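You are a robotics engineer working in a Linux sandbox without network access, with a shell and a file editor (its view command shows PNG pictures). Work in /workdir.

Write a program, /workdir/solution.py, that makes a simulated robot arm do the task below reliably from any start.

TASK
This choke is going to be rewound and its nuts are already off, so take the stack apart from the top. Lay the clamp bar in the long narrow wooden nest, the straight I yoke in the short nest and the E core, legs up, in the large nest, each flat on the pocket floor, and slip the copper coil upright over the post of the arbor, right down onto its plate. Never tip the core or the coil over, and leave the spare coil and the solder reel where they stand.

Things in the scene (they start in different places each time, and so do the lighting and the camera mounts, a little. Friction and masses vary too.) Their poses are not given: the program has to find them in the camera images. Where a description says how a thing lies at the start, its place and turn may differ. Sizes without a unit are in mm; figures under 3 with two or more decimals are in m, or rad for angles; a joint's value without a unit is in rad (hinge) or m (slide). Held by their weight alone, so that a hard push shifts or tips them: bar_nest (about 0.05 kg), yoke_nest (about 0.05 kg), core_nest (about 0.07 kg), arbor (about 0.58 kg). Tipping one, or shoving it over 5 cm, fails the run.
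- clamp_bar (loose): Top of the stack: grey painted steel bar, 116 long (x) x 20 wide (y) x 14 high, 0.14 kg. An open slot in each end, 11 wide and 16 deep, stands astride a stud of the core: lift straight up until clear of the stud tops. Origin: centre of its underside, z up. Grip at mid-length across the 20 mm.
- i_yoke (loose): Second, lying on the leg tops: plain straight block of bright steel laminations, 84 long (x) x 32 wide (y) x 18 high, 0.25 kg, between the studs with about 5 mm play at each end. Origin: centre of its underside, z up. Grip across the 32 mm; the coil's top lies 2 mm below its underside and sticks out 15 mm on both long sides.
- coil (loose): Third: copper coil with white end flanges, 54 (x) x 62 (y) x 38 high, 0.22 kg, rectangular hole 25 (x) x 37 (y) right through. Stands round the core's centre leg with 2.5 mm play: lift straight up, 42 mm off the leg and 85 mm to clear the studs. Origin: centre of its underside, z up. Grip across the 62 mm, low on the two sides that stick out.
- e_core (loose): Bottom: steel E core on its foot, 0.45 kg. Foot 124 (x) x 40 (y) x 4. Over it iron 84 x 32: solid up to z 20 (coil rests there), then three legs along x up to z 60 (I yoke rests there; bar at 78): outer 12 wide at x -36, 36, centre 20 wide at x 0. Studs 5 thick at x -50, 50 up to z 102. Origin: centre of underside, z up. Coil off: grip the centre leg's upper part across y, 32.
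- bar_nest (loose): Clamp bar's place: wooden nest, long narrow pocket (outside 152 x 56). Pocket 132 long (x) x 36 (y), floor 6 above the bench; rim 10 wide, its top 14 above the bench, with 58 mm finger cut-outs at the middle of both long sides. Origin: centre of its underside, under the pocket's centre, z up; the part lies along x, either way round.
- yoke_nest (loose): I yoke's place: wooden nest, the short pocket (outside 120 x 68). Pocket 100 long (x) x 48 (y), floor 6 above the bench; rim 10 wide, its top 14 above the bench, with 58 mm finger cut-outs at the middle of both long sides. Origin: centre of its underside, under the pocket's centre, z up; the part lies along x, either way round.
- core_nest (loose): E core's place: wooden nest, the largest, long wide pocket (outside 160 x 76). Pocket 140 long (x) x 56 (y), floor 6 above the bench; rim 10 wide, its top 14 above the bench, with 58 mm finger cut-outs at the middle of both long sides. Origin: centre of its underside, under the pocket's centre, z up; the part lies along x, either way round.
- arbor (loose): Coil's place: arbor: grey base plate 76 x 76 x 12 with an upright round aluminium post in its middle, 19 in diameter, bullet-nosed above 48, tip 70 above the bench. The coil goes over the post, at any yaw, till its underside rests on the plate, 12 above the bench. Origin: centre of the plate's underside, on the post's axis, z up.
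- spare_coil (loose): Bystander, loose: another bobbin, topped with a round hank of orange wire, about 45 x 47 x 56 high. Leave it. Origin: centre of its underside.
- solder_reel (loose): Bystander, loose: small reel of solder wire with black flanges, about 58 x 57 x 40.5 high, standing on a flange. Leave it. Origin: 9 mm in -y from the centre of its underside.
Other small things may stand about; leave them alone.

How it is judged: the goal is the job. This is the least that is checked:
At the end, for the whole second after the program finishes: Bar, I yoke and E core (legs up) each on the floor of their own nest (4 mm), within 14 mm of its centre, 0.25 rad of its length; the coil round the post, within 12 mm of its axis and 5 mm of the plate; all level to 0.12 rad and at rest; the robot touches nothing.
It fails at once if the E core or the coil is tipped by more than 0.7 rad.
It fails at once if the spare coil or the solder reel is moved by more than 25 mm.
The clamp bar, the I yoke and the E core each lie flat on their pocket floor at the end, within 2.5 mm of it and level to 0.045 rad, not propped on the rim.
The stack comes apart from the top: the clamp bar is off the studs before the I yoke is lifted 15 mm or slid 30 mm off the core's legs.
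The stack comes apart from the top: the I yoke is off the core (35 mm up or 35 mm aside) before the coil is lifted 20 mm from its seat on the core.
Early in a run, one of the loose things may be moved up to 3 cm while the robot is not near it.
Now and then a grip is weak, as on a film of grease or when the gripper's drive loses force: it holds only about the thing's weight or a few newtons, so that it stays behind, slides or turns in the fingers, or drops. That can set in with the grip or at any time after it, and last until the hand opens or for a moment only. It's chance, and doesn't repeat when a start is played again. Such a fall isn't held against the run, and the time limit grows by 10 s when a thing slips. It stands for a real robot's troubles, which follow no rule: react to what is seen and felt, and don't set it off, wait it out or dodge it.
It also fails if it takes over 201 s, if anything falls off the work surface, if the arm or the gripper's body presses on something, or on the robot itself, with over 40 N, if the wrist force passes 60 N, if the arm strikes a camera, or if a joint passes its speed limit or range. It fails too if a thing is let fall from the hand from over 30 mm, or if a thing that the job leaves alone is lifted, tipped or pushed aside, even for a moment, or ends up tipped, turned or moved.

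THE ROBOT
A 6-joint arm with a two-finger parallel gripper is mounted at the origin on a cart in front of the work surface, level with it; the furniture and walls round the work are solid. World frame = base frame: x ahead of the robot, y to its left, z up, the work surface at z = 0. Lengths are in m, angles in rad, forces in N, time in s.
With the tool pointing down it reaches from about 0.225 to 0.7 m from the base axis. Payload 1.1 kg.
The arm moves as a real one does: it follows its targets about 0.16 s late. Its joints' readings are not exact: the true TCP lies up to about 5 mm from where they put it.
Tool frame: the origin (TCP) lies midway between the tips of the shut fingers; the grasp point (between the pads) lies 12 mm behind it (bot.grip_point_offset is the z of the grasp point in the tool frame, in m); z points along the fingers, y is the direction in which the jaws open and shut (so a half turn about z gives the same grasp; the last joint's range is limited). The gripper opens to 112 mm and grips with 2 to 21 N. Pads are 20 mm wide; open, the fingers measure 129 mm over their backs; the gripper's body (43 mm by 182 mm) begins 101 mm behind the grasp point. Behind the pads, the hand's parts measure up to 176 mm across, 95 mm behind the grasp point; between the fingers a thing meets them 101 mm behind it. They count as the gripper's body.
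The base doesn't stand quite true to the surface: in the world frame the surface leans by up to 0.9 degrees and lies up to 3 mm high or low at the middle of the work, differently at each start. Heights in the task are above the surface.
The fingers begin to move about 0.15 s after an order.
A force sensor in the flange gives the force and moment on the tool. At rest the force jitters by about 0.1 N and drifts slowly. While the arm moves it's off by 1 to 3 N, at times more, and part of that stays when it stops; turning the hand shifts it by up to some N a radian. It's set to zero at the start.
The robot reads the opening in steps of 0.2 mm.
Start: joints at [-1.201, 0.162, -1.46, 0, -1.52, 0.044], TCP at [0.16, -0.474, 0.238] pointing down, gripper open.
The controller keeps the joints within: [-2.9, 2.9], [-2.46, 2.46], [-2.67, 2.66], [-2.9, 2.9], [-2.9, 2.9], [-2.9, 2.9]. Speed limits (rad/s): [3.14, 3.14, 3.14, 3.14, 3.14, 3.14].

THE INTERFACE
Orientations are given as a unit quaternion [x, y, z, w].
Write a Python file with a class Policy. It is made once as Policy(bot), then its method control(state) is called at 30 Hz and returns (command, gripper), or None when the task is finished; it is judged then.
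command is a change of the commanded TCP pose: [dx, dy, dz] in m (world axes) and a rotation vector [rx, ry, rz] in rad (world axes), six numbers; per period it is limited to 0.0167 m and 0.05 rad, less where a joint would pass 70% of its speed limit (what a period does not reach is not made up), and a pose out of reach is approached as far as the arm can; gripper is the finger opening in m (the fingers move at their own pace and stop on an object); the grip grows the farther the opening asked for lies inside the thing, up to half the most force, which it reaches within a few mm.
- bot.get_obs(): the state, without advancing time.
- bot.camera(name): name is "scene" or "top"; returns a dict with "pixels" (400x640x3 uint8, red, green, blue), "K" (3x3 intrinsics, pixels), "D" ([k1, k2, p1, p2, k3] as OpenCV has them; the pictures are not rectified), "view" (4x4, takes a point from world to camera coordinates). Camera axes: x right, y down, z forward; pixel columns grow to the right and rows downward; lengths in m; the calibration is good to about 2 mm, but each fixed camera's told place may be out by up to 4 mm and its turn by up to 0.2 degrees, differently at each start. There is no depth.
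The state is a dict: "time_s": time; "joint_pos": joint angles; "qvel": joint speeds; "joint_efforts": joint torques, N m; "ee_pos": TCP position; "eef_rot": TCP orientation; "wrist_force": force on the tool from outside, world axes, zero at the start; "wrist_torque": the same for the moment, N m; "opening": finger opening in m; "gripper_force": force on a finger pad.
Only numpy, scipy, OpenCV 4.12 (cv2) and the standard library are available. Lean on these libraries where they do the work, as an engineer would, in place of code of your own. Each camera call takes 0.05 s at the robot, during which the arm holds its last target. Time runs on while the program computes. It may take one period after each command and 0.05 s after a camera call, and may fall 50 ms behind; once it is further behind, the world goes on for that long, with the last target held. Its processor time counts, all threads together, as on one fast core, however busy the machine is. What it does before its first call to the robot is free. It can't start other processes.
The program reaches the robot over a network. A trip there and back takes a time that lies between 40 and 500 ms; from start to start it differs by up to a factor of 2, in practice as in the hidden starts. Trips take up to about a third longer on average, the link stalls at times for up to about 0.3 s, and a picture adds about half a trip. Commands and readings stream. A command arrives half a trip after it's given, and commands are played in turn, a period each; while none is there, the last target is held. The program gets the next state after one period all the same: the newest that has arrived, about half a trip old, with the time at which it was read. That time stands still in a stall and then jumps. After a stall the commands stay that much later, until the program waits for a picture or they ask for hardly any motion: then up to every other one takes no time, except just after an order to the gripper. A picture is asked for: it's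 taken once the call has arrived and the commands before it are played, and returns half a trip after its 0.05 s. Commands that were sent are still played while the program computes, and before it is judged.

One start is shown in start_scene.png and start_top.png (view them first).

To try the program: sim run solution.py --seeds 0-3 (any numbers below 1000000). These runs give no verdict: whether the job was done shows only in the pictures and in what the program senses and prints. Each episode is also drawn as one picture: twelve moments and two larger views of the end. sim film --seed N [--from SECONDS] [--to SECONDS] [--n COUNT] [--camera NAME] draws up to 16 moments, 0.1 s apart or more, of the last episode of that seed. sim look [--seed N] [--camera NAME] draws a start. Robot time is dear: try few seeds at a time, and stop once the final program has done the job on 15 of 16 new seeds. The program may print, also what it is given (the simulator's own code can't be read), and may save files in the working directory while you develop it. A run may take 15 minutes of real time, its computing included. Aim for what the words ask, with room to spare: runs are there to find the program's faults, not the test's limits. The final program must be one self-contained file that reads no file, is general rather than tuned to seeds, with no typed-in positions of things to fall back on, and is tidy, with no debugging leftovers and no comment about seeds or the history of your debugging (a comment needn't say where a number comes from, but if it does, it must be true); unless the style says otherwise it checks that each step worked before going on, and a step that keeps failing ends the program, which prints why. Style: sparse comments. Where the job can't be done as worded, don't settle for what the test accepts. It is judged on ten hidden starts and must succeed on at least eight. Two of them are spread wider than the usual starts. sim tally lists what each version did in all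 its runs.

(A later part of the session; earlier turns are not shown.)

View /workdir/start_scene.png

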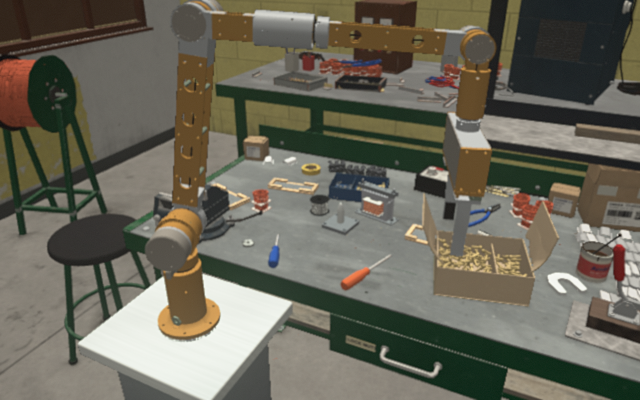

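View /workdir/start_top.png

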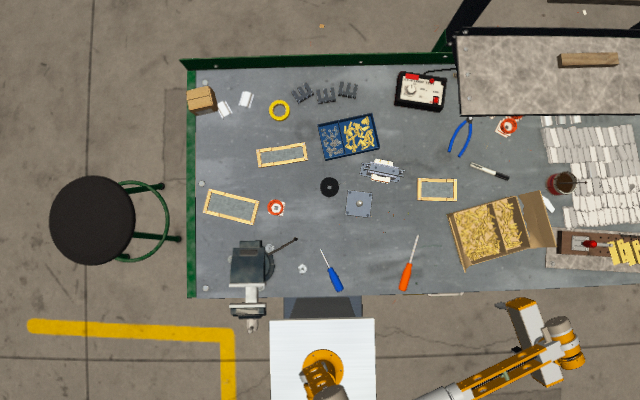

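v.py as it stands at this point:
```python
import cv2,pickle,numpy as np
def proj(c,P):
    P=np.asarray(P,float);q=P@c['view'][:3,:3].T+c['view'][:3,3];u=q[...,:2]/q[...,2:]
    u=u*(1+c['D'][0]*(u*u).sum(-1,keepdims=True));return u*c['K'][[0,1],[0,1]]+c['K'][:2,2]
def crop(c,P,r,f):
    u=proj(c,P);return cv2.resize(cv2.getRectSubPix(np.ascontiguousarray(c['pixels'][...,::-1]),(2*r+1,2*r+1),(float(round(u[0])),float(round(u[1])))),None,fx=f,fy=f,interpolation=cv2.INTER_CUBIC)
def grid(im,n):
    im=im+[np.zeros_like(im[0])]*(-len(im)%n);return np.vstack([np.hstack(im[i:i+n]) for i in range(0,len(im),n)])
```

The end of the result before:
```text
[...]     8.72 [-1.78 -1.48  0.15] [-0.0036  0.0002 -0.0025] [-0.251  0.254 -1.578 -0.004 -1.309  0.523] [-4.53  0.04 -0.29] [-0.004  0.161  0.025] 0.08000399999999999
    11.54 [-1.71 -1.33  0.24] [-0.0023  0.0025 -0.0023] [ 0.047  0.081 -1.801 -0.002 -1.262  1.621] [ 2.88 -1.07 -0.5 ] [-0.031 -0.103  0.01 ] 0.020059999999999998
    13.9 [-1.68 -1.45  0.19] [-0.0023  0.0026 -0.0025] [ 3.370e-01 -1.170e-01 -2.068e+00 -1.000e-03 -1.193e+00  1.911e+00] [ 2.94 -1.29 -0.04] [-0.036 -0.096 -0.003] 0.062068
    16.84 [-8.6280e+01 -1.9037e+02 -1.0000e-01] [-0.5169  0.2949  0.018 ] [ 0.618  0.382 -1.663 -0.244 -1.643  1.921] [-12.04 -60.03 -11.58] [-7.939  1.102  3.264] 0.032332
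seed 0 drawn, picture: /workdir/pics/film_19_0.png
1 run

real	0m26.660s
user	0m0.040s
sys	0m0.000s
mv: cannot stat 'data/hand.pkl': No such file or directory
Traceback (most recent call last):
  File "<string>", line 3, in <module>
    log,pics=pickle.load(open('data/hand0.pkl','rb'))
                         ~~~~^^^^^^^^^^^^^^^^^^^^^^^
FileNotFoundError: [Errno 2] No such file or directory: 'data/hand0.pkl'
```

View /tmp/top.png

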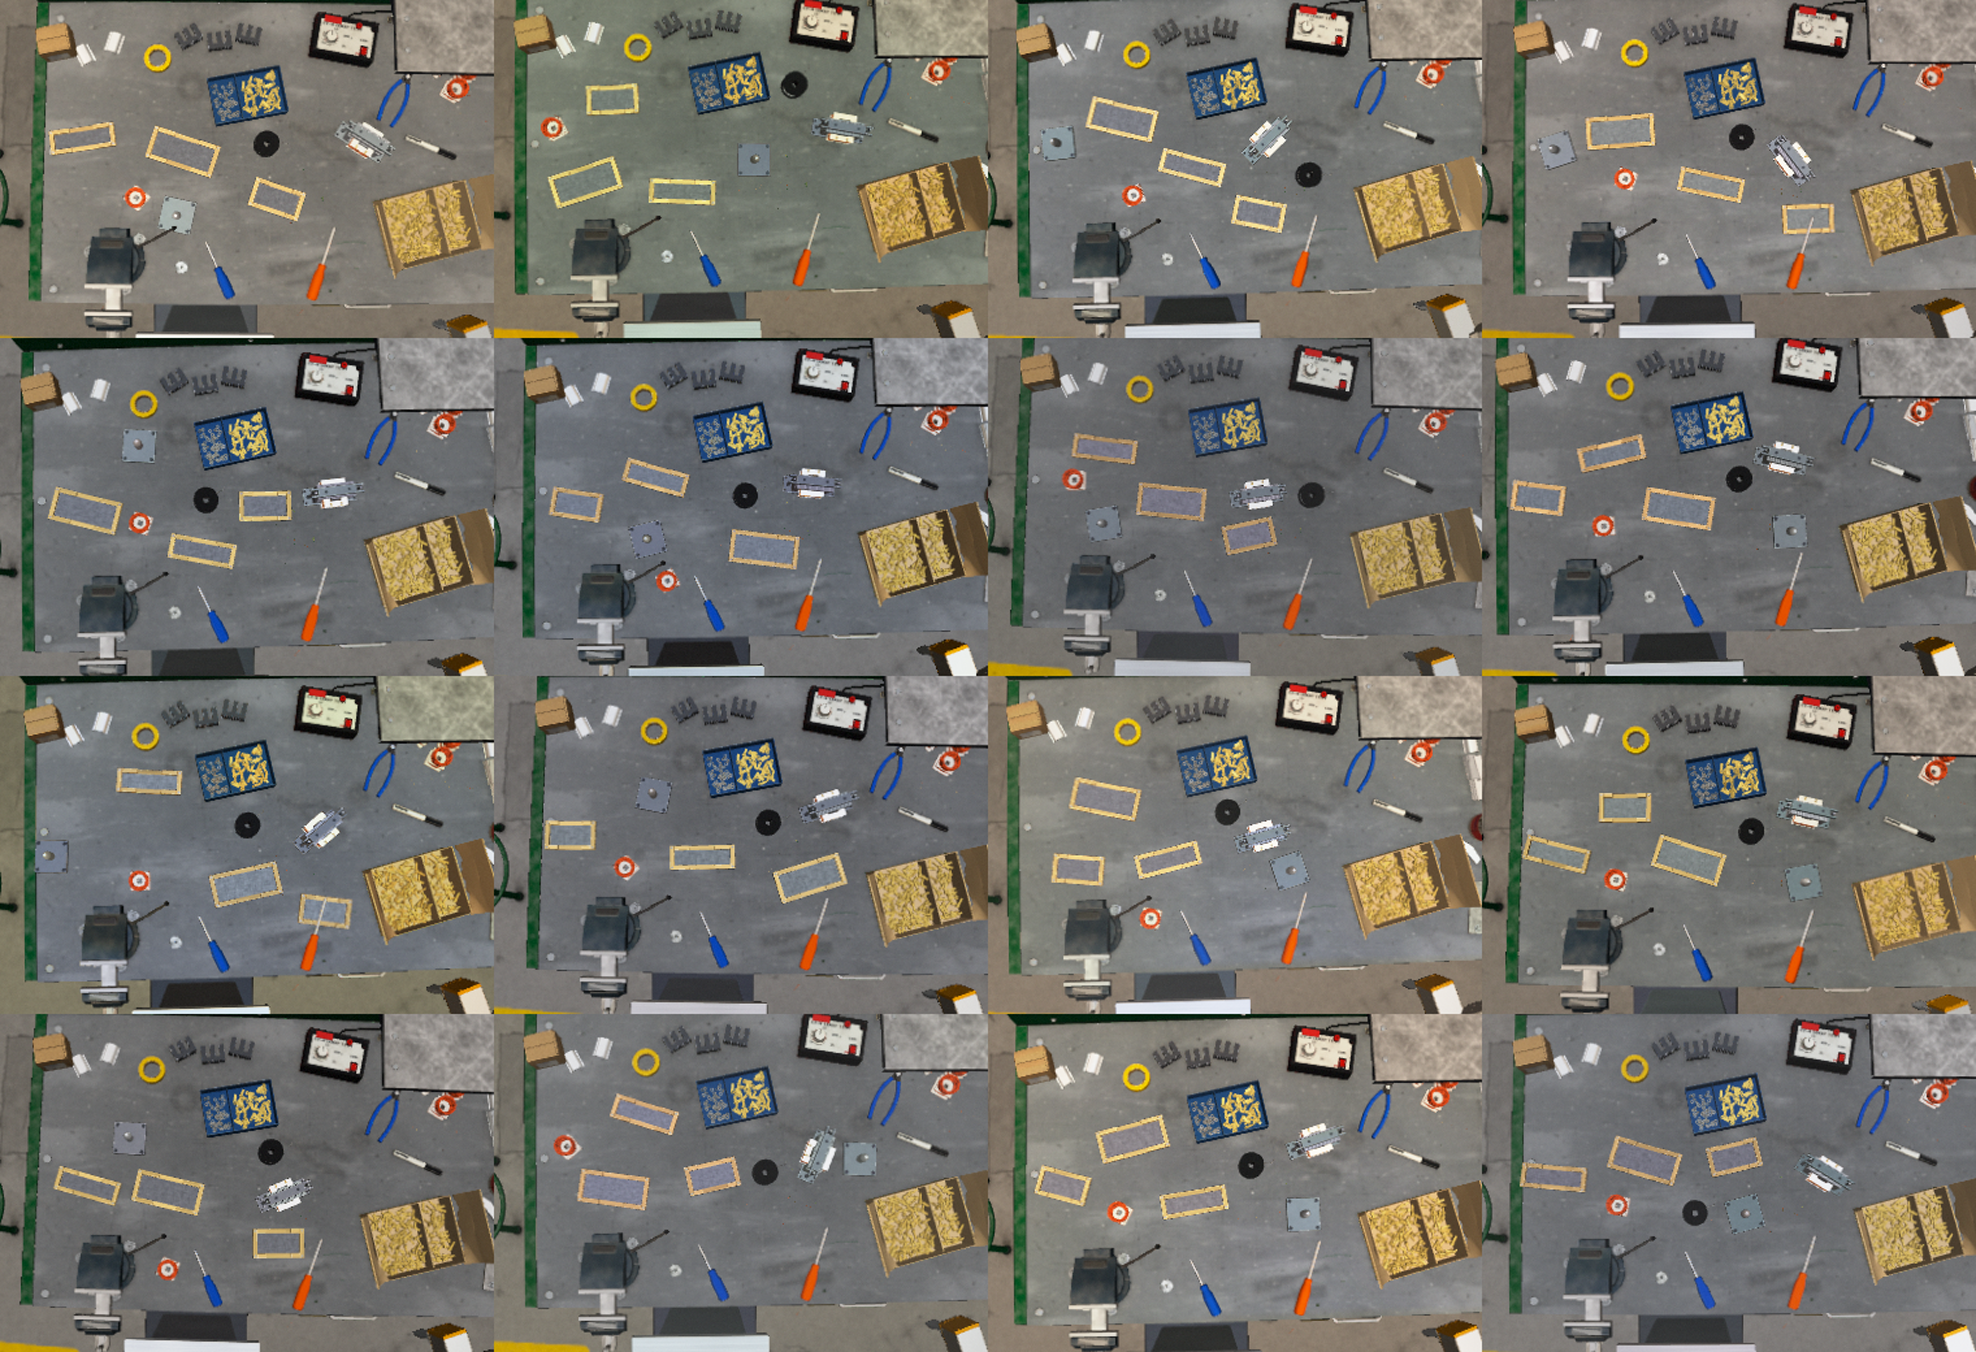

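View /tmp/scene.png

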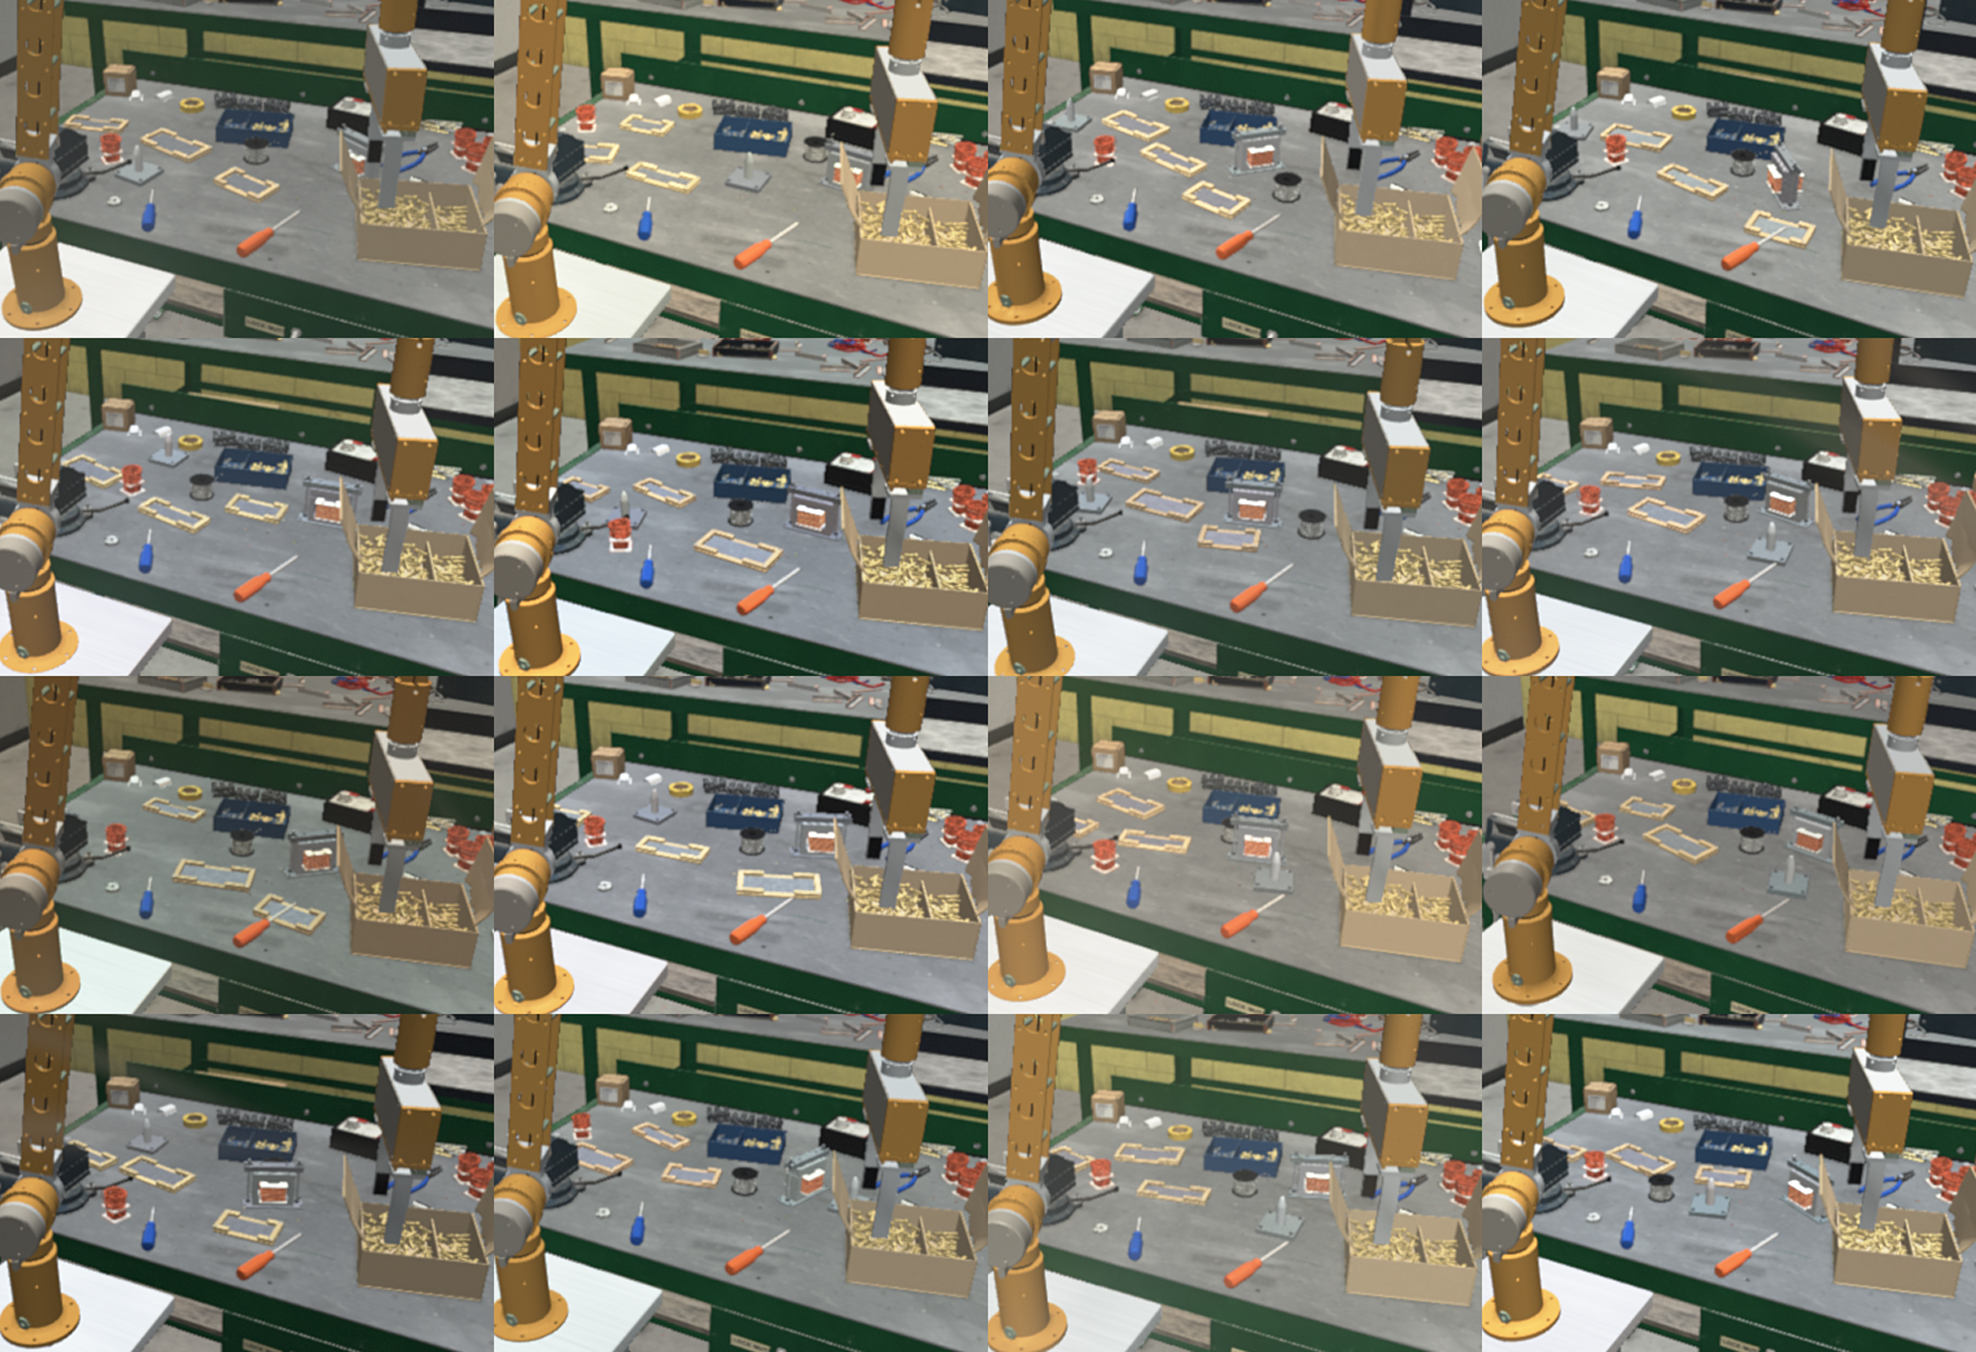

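```bash
cd /workdir; sim film --seed 0 --from 13.5 --to 17.4 --n 9
```

View /workdir/pics/film_19_0.png

```text
picture: /workdir/pics/part_0_0.png
```

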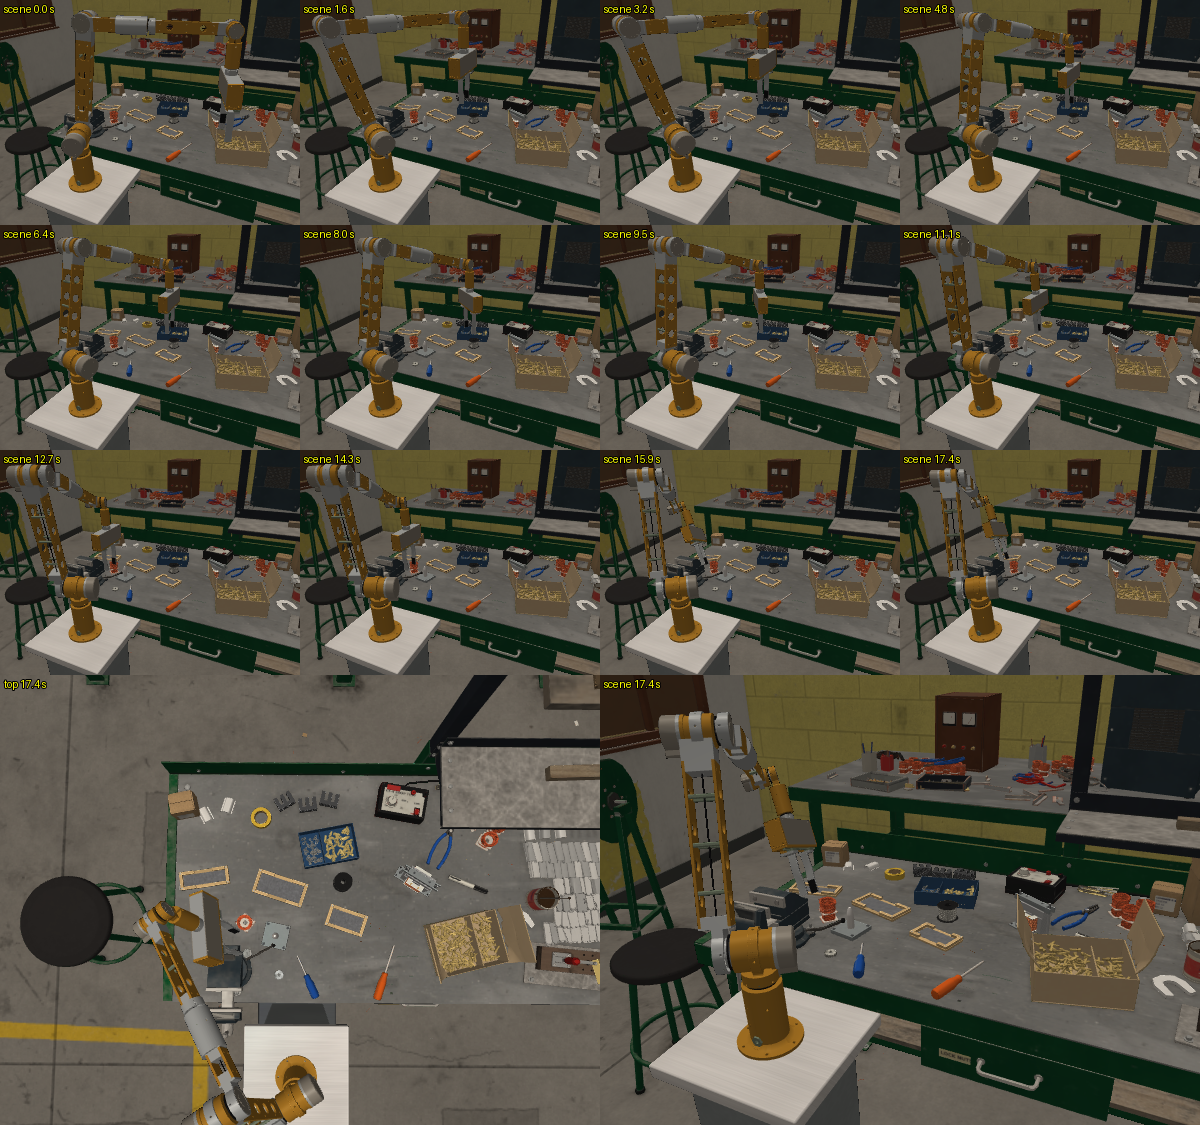

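```bash
cd /workdir; sim film --seed 0 --from 13.9 --to 16 --n 6 --camera top; python3 -c "
from v import *
d=pickle.load(open('data/s0.pkl','rb'))
a=d['top'][0]['pixels'][170:350,190:370,::-1];b=d['scene'][0]['pixels'][130:310,130:310,::-1]
cv2.imwrite('/tmp/a.png',cv2.resize(np.hstack([a,b]),None,fx=5,fy=5,interpolation=cv2.INTER_CUBIC))
"; ls pics
```

View /tmp/a.png

View /workdir/pics/part_0_0.png

```text
picture: /workdir/pics/part_1_0.png
film_19_0.png
look_1.png
part_0_0.png
part_1_0.png
```

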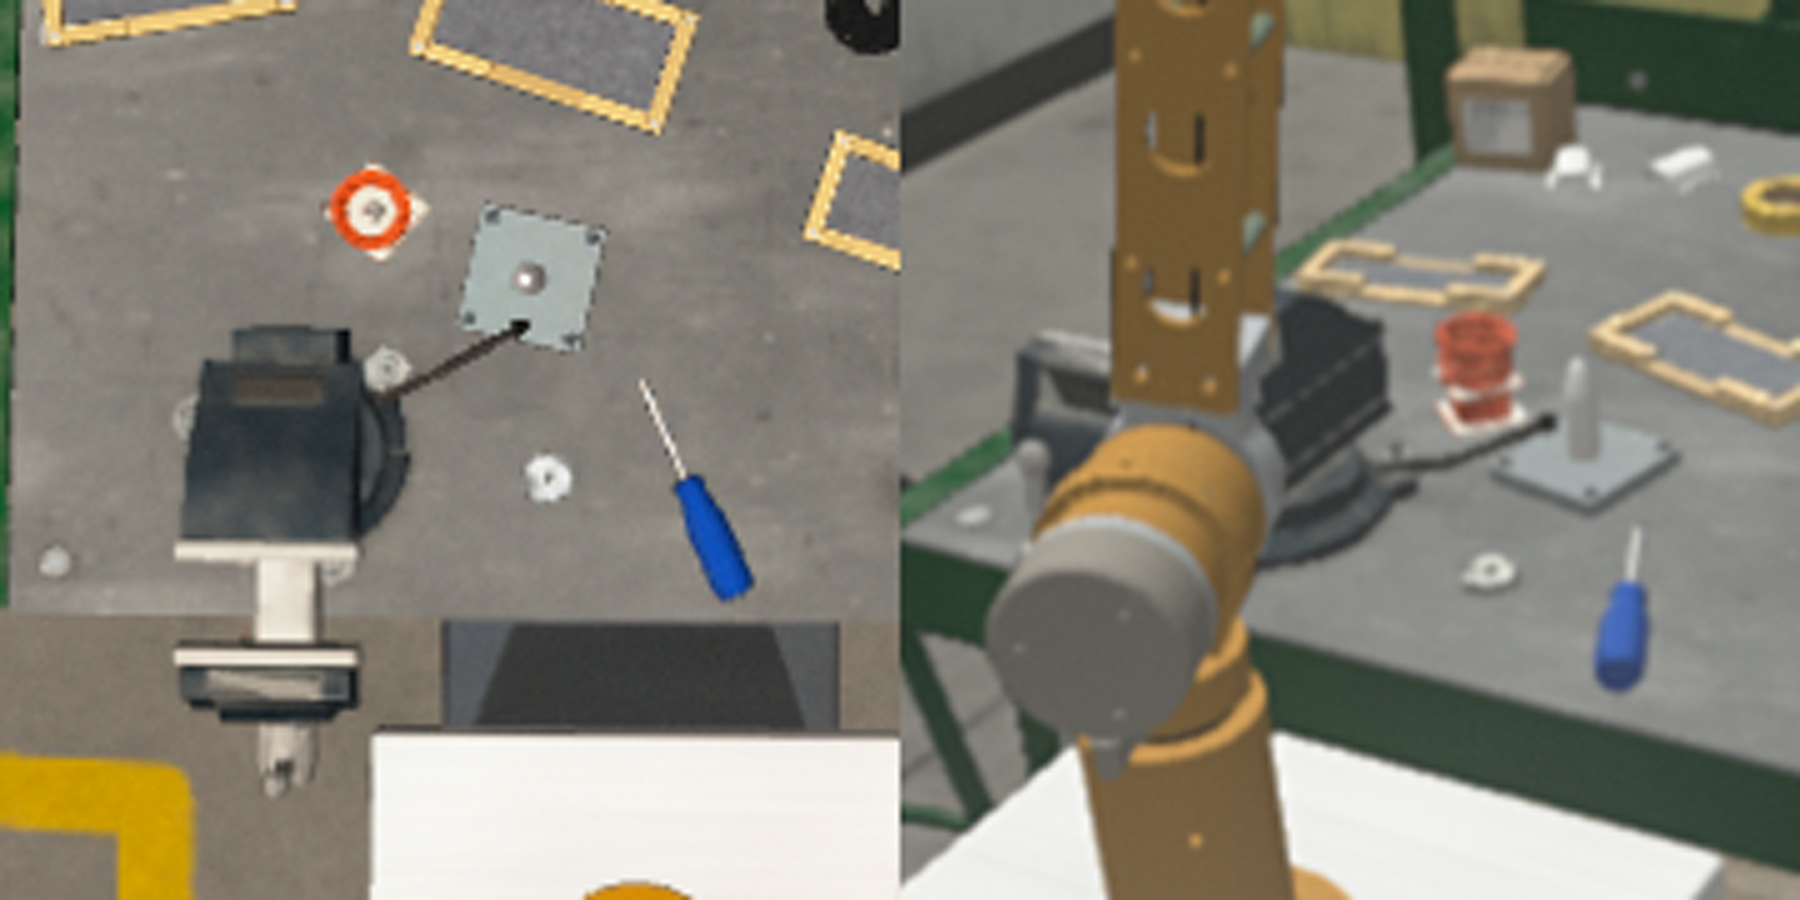

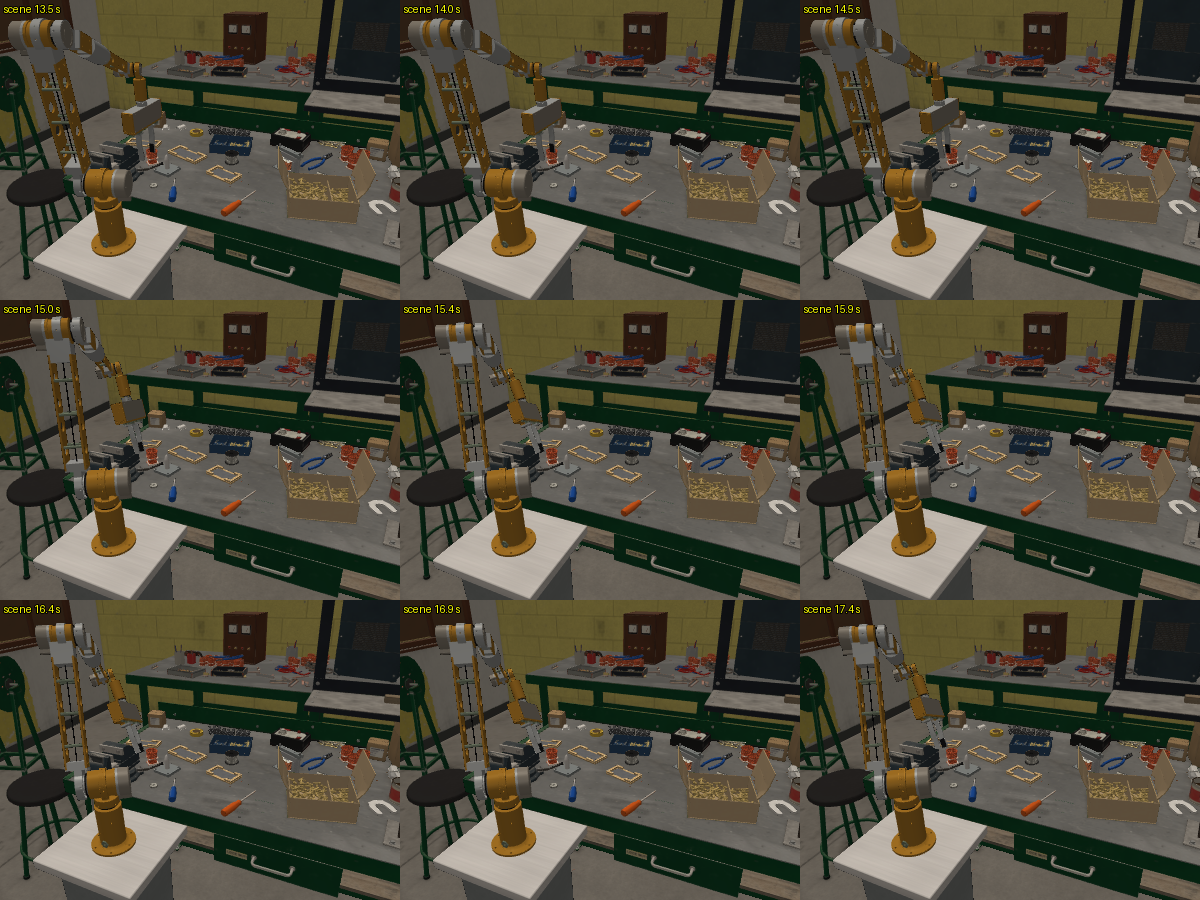

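```bash
cd /workdir; cat >> v.py <<'E'
def ray(c,u):
    n=cv2.undistortPoints(np.array([[u]],float),c['K'],np.array(c['D'],float))[0,0];T=np.linalg.inv(c['view']);return T[:3,3],T[:3,:3]@np.r_[n,1]
def tri(d,a,b):
    o,r=ray(d['top'][0],a);p,s=ray(d['scene'][0],b);t=np.linalg.lstsq(np.c_[r,-s],p-o,rcond=None)[0];return (o+r*t[0]).round(3),(p+s*t[1]).round(3)
def on(c,u,z):
    o,r=ray(c,u);return (o+r*(z-o[2])/r[2]).round(3)
E
python3 -c "
from v import *
d=pickle.load(open('data/s0.pkl','rb'))
f=lambda a,b:tri(d,(190+a[0]/5-.5,170+a[1]/5-.5),(130+(b[0]-900)/5-.5,130+b[1]/5-.5))
print('knob',f((520,327),(1548,422)));print('post',f((527,278),(1577,357)));print('vise',f((350,330),(1382,322)));print('spare',f((370,210),(1476,328)));print('jaw',f((357,657),(1020,345)))
t=d['top'][0]
for u in[(226,236),(260,236),(272,260),(226,280)]:print(on(t,u,.1))
cv2.imwrite('/tmp/a.png',cv2.resize(t['pixels'][40:320,170:600,::-1],None,fx=4,fy=4,interpolation=cv2.INTER_CUBIC))
cv2.imwrite('/tmp/b.png',cv2.resize(d['scene'][0]['pixels'][90:370,170:600,::-1],None,fx=4,fy=4,interpolation=cv2.INTER_CUBIC))
"
```

View /workdir/pics/part_1_0.png

View /tmp/a.png

View /tmp/b.png

```text
knob (array([0.398, 0.07 , 0.048]), array([0.399, 0.069, 0.048]))
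post (array([0.427, 0.065, 0.075]), array([0.427, 0.065, 0.075]))
vise (array([0.397, 0.163, 0.093]), array([0.394, 0.168, 0.094]))
spare (array([0.466, 0.157, 0.06 ]), array([0.466, 0.156, 0.06 ]))
jaw (array([0.225, 0.149, 0.156]), array([0.172, 0.213, 0.174]))
[0.395 0.257 0.1  ]
[0.396 0.161 0.1  ]
[0.329 0.127 0.1  ]
[0.272 0.256 0.1  ]
```

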